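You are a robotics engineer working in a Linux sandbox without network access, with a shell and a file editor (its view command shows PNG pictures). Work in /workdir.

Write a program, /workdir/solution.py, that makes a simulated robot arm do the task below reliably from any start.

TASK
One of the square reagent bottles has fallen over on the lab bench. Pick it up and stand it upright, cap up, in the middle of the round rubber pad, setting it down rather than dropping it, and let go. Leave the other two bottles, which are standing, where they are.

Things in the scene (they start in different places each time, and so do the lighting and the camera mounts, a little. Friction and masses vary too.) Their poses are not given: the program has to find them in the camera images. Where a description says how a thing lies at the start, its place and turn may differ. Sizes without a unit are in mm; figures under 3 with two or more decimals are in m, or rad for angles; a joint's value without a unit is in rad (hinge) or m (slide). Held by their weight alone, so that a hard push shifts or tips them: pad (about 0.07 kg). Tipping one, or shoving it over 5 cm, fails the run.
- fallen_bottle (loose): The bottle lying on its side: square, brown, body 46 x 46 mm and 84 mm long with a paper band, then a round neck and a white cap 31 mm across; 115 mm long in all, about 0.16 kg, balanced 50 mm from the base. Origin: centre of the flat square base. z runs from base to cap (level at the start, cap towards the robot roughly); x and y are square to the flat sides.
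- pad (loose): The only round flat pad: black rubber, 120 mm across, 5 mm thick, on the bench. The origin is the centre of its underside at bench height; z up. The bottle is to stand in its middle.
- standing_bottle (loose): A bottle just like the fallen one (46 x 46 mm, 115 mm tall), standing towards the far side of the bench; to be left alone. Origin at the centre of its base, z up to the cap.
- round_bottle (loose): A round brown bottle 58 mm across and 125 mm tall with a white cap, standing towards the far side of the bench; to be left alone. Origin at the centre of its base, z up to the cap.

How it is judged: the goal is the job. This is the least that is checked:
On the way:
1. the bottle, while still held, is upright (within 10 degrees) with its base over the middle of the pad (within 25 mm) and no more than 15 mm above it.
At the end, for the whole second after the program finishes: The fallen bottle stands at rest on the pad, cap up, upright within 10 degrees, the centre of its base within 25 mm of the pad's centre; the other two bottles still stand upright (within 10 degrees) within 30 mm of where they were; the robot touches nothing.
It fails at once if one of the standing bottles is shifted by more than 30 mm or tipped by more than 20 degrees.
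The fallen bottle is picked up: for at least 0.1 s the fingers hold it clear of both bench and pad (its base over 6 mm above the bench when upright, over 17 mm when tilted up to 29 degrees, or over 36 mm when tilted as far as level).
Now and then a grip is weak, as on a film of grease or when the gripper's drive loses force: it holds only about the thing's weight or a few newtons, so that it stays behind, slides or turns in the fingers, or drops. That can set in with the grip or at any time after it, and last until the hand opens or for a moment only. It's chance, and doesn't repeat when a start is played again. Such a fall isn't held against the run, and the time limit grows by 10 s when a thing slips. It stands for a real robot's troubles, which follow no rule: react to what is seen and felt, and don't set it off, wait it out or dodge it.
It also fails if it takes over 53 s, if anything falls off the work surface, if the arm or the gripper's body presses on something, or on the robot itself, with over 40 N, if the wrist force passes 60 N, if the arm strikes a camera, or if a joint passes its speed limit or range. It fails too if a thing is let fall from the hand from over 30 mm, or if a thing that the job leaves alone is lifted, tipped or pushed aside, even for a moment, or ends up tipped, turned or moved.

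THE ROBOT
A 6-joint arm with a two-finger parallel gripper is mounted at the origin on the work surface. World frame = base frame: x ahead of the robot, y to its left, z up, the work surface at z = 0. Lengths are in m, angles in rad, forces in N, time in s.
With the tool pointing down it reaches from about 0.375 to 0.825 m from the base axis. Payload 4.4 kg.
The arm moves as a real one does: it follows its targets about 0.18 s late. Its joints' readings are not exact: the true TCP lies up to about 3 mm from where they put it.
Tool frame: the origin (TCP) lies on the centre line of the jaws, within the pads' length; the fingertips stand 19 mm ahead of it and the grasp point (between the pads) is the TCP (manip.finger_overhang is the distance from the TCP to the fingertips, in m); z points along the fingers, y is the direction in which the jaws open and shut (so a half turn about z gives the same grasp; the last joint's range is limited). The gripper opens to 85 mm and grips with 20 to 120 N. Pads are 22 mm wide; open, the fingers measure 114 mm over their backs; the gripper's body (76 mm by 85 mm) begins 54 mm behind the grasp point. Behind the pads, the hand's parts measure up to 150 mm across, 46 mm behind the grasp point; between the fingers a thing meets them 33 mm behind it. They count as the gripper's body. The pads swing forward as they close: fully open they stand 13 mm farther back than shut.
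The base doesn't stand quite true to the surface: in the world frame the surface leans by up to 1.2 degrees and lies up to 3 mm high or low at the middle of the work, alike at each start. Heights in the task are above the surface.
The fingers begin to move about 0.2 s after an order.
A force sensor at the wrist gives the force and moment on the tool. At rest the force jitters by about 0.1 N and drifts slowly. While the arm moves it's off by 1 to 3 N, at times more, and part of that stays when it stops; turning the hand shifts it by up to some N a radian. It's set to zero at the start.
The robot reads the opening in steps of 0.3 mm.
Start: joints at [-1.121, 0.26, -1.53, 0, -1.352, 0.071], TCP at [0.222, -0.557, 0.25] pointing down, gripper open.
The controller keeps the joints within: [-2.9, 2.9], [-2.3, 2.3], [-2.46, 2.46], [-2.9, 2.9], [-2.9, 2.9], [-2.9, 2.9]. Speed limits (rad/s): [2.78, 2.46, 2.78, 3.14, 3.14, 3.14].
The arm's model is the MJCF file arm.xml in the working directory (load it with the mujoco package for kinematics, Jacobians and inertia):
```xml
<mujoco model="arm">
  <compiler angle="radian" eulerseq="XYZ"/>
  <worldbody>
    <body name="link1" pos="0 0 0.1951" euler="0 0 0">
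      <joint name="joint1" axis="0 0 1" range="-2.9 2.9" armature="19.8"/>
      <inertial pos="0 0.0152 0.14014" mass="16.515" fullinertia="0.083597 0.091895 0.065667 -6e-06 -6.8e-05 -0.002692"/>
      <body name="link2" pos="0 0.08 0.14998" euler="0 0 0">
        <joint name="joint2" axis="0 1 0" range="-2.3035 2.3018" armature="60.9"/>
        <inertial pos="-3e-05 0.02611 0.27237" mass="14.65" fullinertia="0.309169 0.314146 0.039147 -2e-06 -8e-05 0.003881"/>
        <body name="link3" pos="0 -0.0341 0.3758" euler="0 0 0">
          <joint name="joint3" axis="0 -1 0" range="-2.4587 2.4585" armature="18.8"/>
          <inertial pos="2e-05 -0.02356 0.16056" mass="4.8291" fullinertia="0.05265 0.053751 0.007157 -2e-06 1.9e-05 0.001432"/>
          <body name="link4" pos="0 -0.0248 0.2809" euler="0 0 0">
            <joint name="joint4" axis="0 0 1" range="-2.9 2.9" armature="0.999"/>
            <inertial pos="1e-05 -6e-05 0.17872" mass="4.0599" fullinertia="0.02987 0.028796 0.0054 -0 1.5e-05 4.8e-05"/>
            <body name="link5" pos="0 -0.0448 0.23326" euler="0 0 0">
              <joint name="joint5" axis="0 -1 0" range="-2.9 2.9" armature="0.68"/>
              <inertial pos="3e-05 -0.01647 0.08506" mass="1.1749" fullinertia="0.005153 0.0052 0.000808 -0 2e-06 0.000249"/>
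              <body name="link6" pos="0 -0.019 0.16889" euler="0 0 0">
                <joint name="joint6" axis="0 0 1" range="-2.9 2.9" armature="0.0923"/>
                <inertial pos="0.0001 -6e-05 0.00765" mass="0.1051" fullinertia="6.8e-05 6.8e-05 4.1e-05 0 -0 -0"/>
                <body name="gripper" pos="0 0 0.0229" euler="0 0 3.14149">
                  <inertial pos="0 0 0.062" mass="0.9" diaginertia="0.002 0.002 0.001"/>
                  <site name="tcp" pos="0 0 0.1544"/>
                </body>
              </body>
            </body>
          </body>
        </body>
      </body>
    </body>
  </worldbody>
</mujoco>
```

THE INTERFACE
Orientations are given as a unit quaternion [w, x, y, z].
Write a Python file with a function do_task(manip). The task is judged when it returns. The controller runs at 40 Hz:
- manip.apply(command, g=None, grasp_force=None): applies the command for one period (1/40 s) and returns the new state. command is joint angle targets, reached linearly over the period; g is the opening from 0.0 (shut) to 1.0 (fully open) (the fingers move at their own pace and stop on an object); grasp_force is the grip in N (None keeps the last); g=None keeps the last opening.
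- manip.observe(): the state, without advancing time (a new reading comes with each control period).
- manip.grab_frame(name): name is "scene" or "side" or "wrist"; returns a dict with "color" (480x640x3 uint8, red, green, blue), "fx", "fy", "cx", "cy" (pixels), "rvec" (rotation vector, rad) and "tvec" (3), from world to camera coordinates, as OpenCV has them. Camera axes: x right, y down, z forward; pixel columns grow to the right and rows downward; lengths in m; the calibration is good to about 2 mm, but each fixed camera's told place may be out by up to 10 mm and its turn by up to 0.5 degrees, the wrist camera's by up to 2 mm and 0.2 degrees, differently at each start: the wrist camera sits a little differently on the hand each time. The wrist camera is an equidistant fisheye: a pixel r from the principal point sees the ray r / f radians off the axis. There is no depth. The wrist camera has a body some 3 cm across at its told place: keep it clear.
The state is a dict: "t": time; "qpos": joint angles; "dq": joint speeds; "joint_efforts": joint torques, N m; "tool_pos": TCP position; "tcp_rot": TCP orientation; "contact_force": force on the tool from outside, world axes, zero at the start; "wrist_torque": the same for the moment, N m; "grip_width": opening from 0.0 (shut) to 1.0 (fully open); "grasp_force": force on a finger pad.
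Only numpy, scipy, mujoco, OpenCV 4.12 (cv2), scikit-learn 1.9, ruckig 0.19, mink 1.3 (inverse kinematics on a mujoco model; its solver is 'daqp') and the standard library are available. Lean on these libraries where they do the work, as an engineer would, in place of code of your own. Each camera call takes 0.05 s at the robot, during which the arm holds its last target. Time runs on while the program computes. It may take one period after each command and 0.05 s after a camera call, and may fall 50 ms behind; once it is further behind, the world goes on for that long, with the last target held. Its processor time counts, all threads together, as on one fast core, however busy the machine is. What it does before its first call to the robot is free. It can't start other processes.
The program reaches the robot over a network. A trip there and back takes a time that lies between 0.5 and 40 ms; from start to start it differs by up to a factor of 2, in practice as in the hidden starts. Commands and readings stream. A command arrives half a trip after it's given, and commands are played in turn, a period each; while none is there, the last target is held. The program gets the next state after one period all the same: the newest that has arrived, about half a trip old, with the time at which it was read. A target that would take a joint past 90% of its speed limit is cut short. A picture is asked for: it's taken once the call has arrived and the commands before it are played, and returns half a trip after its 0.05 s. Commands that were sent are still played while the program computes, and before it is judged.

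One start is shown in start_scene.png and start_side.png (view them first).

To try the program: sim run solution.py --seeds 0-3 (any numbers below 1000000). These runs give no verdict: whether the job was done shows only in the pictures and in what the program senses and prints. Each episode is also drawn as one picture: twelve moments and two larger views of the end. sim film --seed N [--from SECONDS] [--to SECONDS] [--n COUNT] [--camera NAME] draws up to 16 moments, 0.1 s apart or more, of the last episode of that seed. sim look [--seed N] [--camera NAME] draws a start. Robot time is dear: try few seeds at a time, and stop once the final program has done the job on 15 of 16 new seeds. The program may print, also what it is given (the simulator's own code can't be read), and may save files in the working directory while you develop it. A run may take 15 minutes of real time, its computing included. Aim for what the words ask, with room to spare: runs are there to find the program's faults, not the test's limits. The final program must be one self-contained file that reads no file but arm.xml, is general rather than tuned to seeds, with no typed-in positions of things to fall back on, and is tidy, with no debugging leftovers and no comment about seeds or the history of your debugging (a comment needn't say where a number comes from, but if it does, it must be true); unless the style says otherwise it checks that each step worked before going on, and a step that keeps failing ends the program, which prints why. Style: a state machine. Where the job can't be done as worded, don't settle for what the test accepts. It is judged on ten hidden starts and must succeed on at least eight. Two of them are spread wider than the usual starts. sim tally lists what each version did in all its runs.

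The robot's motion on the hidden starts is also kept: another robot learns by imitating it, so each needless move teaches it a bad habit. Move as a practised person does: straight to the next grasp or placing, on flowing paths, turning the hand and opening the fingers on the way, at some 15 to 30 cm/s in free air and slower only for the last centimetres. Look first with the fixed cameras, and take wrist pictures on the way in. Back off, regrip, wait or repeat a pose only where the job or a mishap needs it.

View /workdir/start_scene.png

View /workdir/start_side.png

```bash
cd /workdir; ls -la; cat arm.xml | head -5; sim --help; sim run --help; sim look --help; sim film --help; nproc; python -V
```

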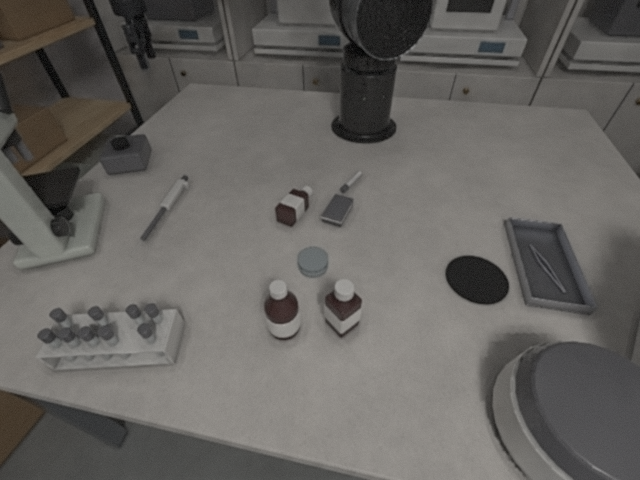

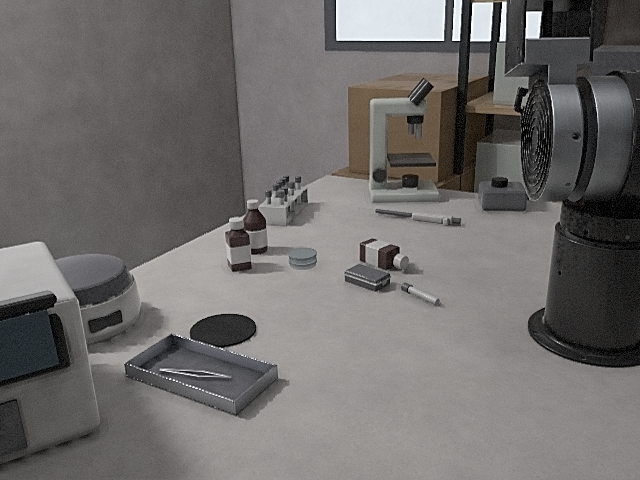

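```text
total 840
drwxr-xr-x  3 agent agent   4096 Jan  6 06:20 .
drwxr-xr-x 23 root  root    4096 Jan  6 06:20 ..
-rw-r--r--  1 agent agent   2074 Jan  1  1970 arm.xml
drwxr-xr-x  2 agent agent   4096 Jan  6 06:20 pics
-rw-r--r--  1 agent agent 388305 Jan  1  1970 start_scene.png
-rw-r--r--  1 agent agent 451032 Jan  1  1970 start_side.png
<mujoco model="arm">
  <compiler angle="radian" eulerseq="XYZ"/>
  <worldbody>
    <body name="link1" pos="0 0 0.1951" euler="0 0 0">
      <joint name="joint1" axis="0 0 1" range="-2.9 2.9" armature="19.8"/>
usage: sim [-h] {run,look,film,tally} ...

positional arguments:
  {run,look,film,tally}

options:
  -h, --help            show this help message and exit
usage: sim run [-h] [--seeds SEEDS] [--film] program

positional arguments:
  program

options:
  -h, --help     show this help message and exit
  --seeds SEEDS
  --film
usage: sim look [-h] [--seed SEED] [--camera CAMERA]

options:
  -h, --help       show this help message and exit
  --seed SEED
  --camera CAMERA
usage: sim film [-h] [--seed SEED] [--from START] [--to STOP] [--n N]
                [--camera CAMERA]

options:
  -h, --help       show this help message and exit
  --seed SEED
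  --from START
  --to STOP
  --n N
  --camera CAMERA
4
Python 3.13.15
```

```bash
cd /workdir; for s in 0 1 2 3 4 5; do sim look --seed $s; done; sim look --seed 0 --camera wrist; ls pics
```

```text
picture: /workdir/pics/look_1.png
picture: /workdir/pics/look_2.png
picture: /workdir/pics/look_3.png
picture: /workdir/pics/look_4.png
picture: /workdir/pics/look_5.png
picture: /workdir/pics/look_6.png
picture: /workdir/pics/look_7.png
look_1.png
look_2.png
look_3.png
look_4.png
look_5.png
look_6.png
look_7.png
```

```bash
cd /workdir; python -c "
import cv2,numpy as np
im=[cv2.imread(f'pics/look_{i}.png') for i in range(1,8)]
print([i.shape for i in im])
"
```

View /workdir/pics/look_1.png

View /workdir/pics/look_7.png

```text
[(480, 640, 3), (480, 640, 3), (480, 640, 3), (480, 640, 3), (480, 640, 3), (480, 640, 3), (480, 640, 3)]
```

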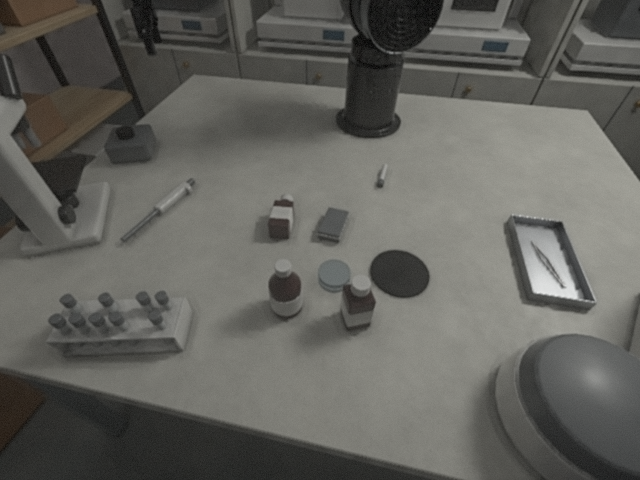

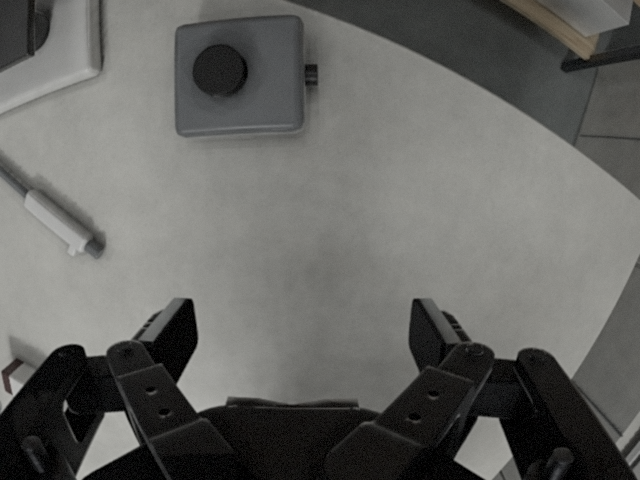

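```bash
cd /workdir; mkdir -p dev data; cat > dev/cap.py <<'E'
import numpy as np, pickle, time, os
def do_task(manip):
    s=manip.observe()
    d={n:manip.grab_frame(n) for n in ("scene","side","wrist")}
    d['state']=s
    k=len(os.listdir('data'))
    name='data/cap_%d.pkl'%int(abs(d['scene']['tvec'][0])*1e6)
    pickle.dump(d,open(name,'wb'))
    print(name,[a for a in dir(manip) if a[0]!='_'],manip.finger_overhang)
    import cv2
    for n in ("scene","side","wrist"):
        f=d[n];R=cv2.Rodrigues(np.array(f['rvec'],float))[0]
        print(n,f['fx'],f['fy'],f['cx'],f['cy'],-R.T@f['tvec'],R[2])
    print(s)
E
time sim run dev/cap.py --seeds 0-1; ls data
```

```text
seed 0: ran (1.57 s)
  peaks (forces smoothed over 0.04 s; joint_speed as a share of its limit): {'wrist_N': 0.03, 'joint_speed': 0.0}
  printed:
    data/cap_172674.pkl ['MotionError', 'apply', 'finger_overhang', 'grab_frame', 'observe'] 0.019
    scene 334.4709029373145 334.4709029373145 315.7528929291439 235.9052286957862 [1.0583596  0.03396088 0.55328687] [-0.67447277 -0.12682576 -0.72732504]
    side 627.788837586733 627.788837586733 318.5906699260962 240.23639152782505 [-0.07469667  1.06425636  0.57912006] [ 0.47492237 -0.7903683  -0.38699703]
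    wrist 371.64829954431775 371.64829954431775 317.87388802400915 240.45911324925285 [ 0.23994583 -0.62178611  0.37286171] [-0.0986445   0.24574751 -0.96430152]
    {'t': 0.0, 'qpos': array([-1.12079989e+00,  2.60500233e-01, -1.53044019e+00,  7.98682416e-05,
           -1.35170004e+00,  7.12883669e-02]), 'dq': array([ 0.00125089, -0.00072661, -0.00271612, -0.00105563, -0.00213302,
           -0.00010751]), 'joint_efforts': array([-4.74422166e-01, -5.59794867e+01,  3.60516262e+01, -1.33323034e+00,
            2.26999469e-04,  1.93266872e-03]), 'tool_pos': array([ 0.22176088, -0.55719147,  0.24972896]), 'tcp_rot': array([-2.96227277e-04,  8.27585875e-01, -5.61338885e-01, -4.33866242e-04]), 'contact_force': array([0., 0., 0.]), 'wrist_torque': array([-5.27534160e-05, -7.42257416e-04,  4.48999230e-04]), 'grasp_force': 0.0, 'grip_width': 1.0007259953161591}
seed 1: ran (1.52 s)
  peaks (forces smoothed over 0.04 s; joint_speed as a share of its limit): {'wrist_N': 0.03, 'joint_speed': 0.0}
  printed:
    data/cap_206319.pkl ['MotionError', 'apply', 'finger_overhang', 'grab_frame', 'observe'] 0.019
    scene 334.4709029373145 334.4709029373145 315.7528929291439 235.9052286957862 [1.04424626 0.05590906 0.55008208] [-0.6292575  -0.16327077 -0.75985371]
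    side 627.788837586733 627.788837586733 318.5906699260962 240.23639152782505 [-0.05810088  1.06131094  0.57542173] [ 0.45953738 -0.80364608 -0.37812481]
    wrist 371.64829954431775 371.64829954431775 317.87388802400915 240.45911324925285 [ 0.23994643 -0.62178595  0.37286194] [-0.09864446  0.24574755 -0.96430152]
    {'t': 0.0, 'qpos': array([-1.12079442e+00,  2.60505248e-01, -1.53044782e+00,  7.44211683e-05,
           -1.35169849e+00,  7.13028414e-02]), 'dq': array([-0.00049164,  0.00050175, -0.00234446, -0.00011177,  0.0027159 ,
            0.00209116]), 'joint_efforts': array([-4.73353793e-01, -5.59859471e+01,  3.60540646e+01, -1.33249869e+00,
            5.67119159e-03,  4.54989090e-03]), 'tool_pos': array([ 0.22176081, -0.55718803,  0.24972247]), 'tcp_rot': array([-2.96703456e-04,  8.27583679e-01, -5.61342118e-01, -4.40004517e-04]), 'contact_force': array([0., 0., 0.]), 'wrist_torque': array([0.00860319, 0.00573513, 0.00324177]), 'grasp_force': 0.0, 'grip_width': 1.0007259953161591}
2 run
cap_172674.pkl
cap_206319.pkl

real	0m14.308s
user	0m0.064s
sys	0m0.038s
```

```bash
cd /workdir; rm data/*; sim run dev/cap.py --seeds 0-15 | grep -o 'data/cap_[0-9]*.pkl' > order.txt; i=0; for f in $(cat order.txt); do mv $f data/s$i.pkl; i=$((i+1)); done; rm order.txt; python -c "
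import cv2,numpy as np,pickle
D=[pickle.load(open(f'data/s{i}.pkl','rb')) for i in range(16)]
for n,(a,b,c,d) in (('scene',(120,400,160,560)),('side',(150,430,100,500))):
  im=[x[n]['color'][a:b,c:d,::-1] for x in D]
  cv2.imwrite(f'dev/m_{n}.png',np.vstack([np.hstack(im[r*4:r*4+4]) for r in range(4)]))
"
```

View /workdir/dev/m_scene.png

View /workdir/dev/m_side.png

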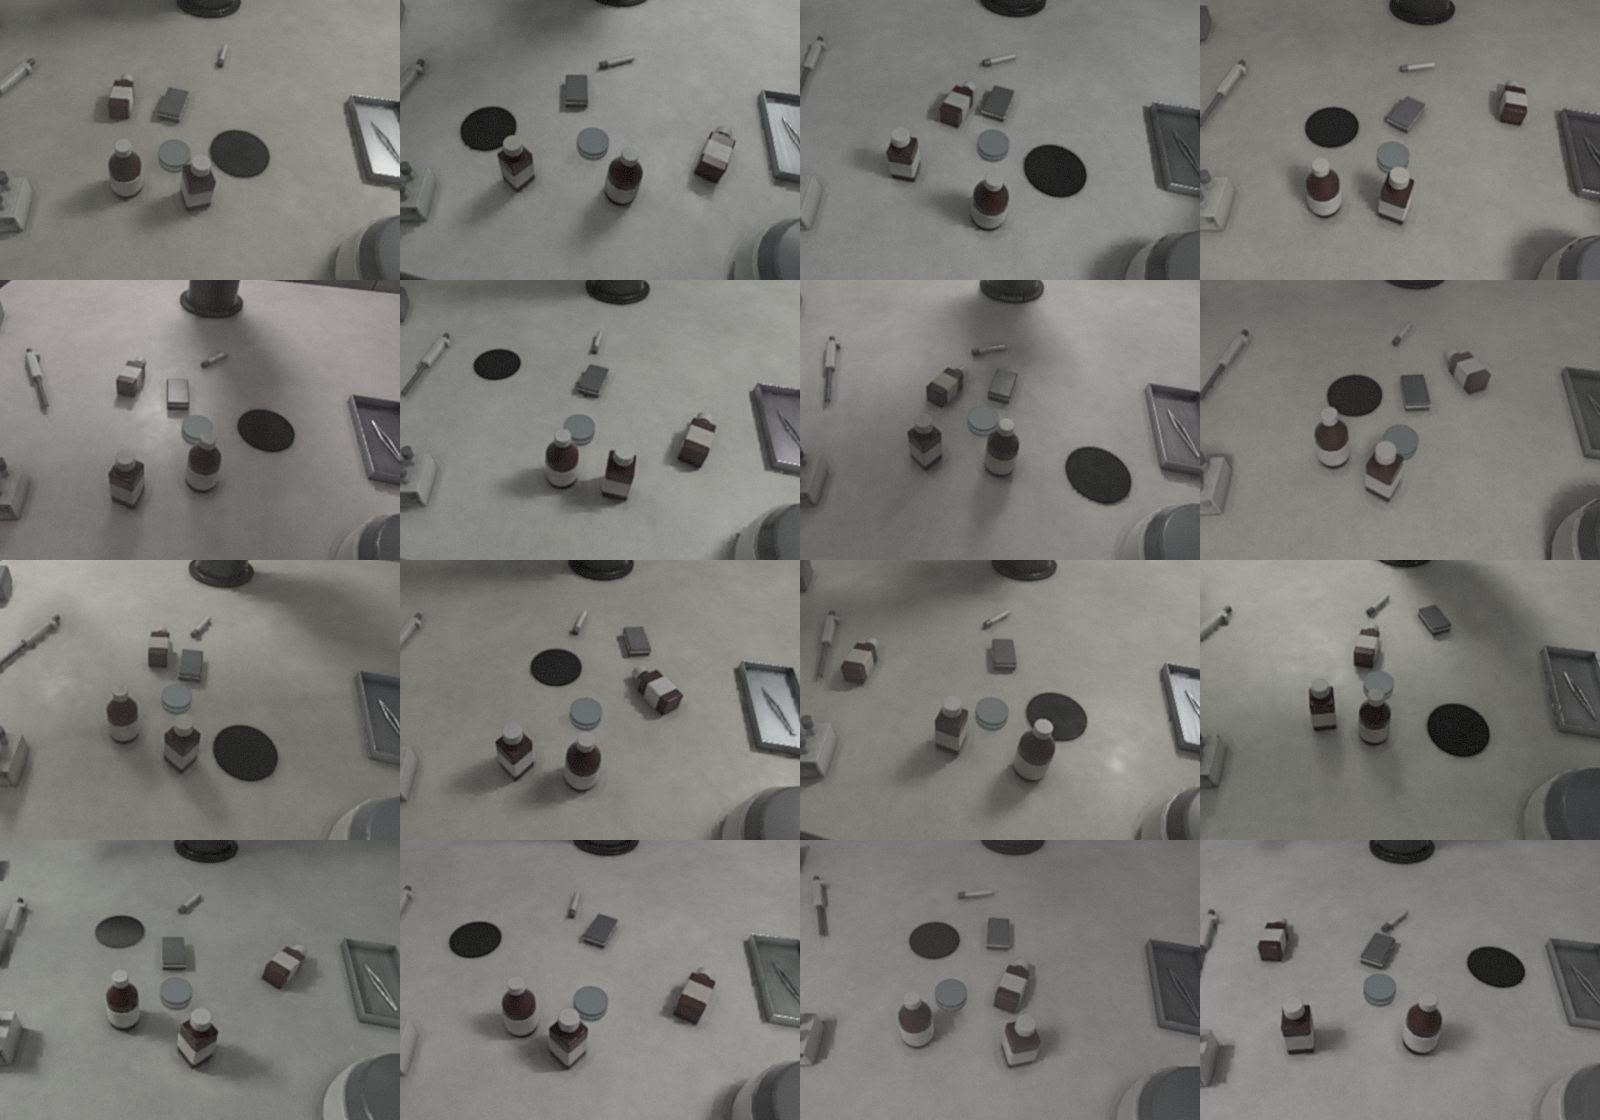

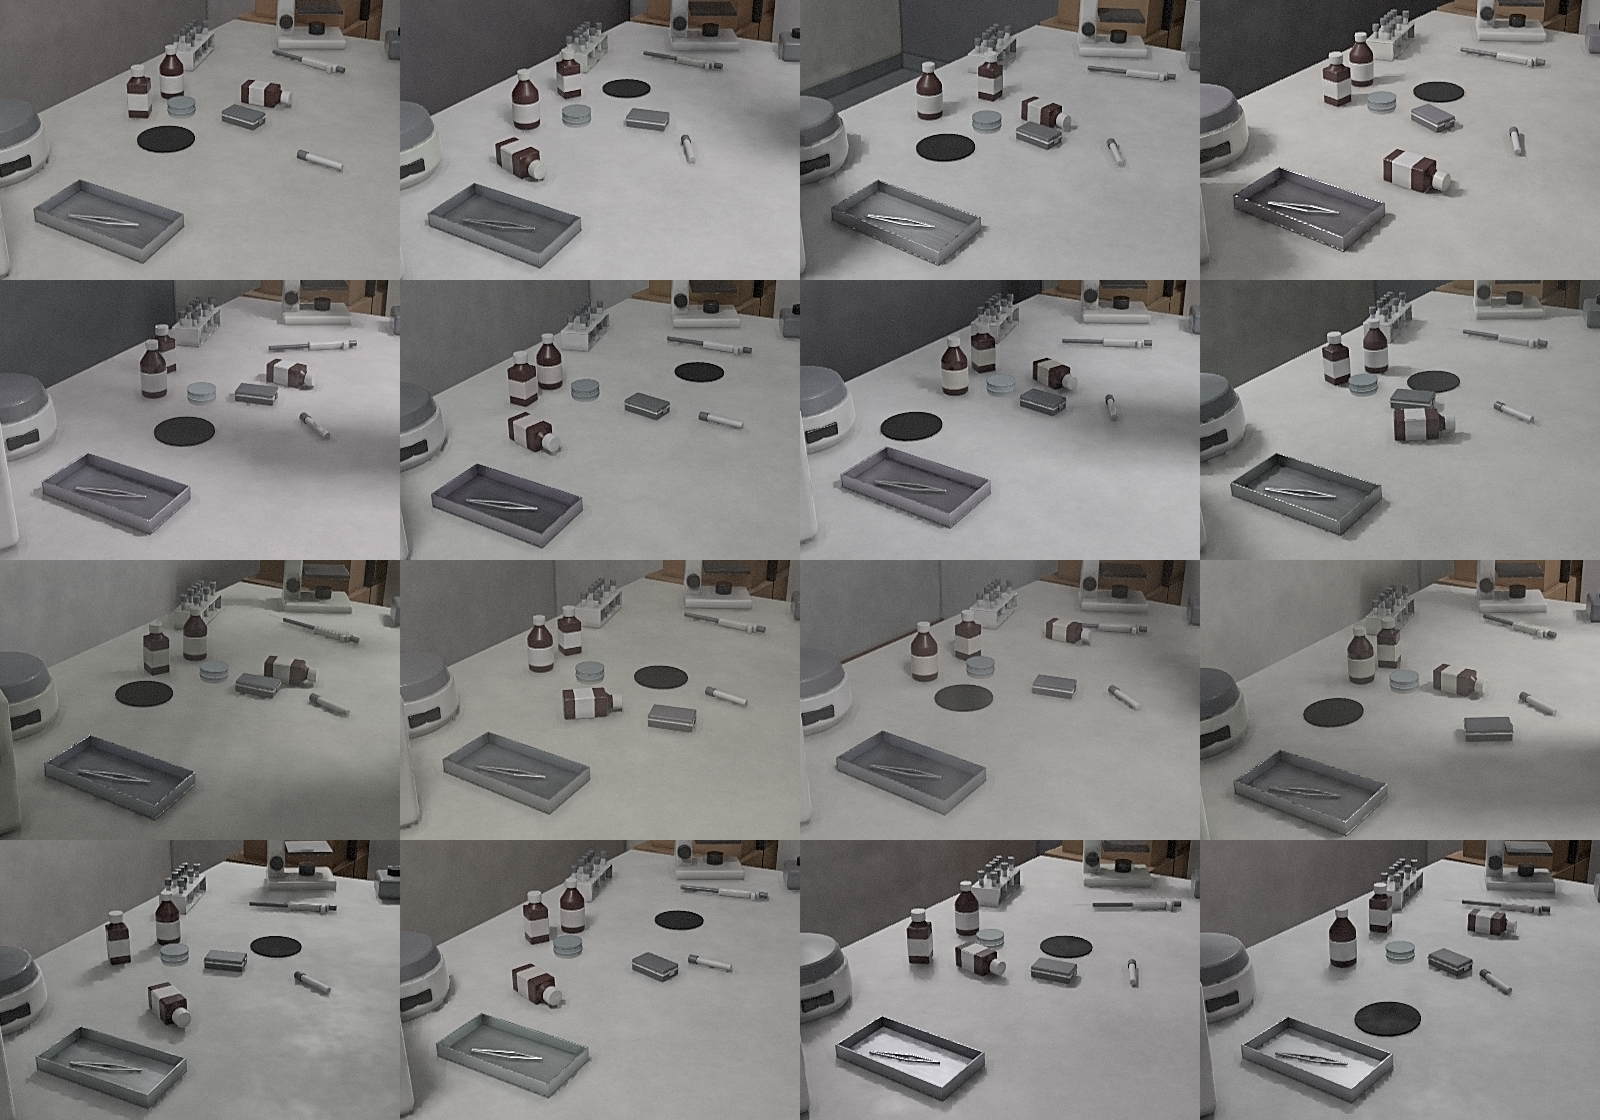

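```bash
cd /workdir; cat > dev/rect.py <<'E'
import cv2,numpy as np,pickle
D=[pickle.load(open(f'data/s{i}.pkl','rb')) for i in range(16)]
def rect(f,z=0.0,res=0.002):
    xs=np.arange(0.2,0.9,res); ys=np.arange(-0.5,0.6,res)
    X,Y=np.meshgrid(xs,ys,indexing='ij')
    P=np.stack([X,Y,np.full_like(X,z)],-1)@cv2.Rodrigues(np.array(f['rvec'],float))[0].T+f['tvec']
    u=P[...,0]/P[...,2]*f['fx']+f['cx'];v=P[...,1]/P[...,2]*f['fy']+f['cy']
    im=cv2.remap(f['color'][...,::-1].copy(),u.astype('f4'),v.astype('f4'),cv2.INTER_LINEAR)
    im=cv2.convertScaleAbs(im,alpha=1.5)
    for x in np.arange(0.2,0.9,0.1): im[int(round((x-0.2)/res)),::4]=(255,0,0)
    for y in np.arange(-0.5,0.55,0.1): im[::4,int(round((y+0.5)/res))]=(255,0,0) if abs(y)>.01 else (0,0,255)
    return im
im=[rect(x['scene'],0.01) for x in D]
cv2.imwrite('dev/a.png',np.vstack([np.hstack(im[r*3:r*3+3]) for r in range(4)]))
def br(c):
    c=cv2.GaussianBlur(c.astype('f4'),(0,0),1)+4
    b=np.log(c[...,0])-0.5*np.log(c[...,1]*c[...,2]); b-=np.median(b[200:400,200:450])
    return np.clip(b*500+40,0,255).astype('u1')
im=[br(x['scene']['color'])[120:400,160:560] for x in D[4:12]]+[br(x['side']['color'])[150:430,100:500] for x in D[4:12]]
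cv2.imwrite('dev/b.png',np.vstack([np.hstack(im[r*4:r*4+4]) for r in range(4)]))
E
python dev/rect.py
```

View /workdir/dev/a.png

View /workdir/dev/b.png

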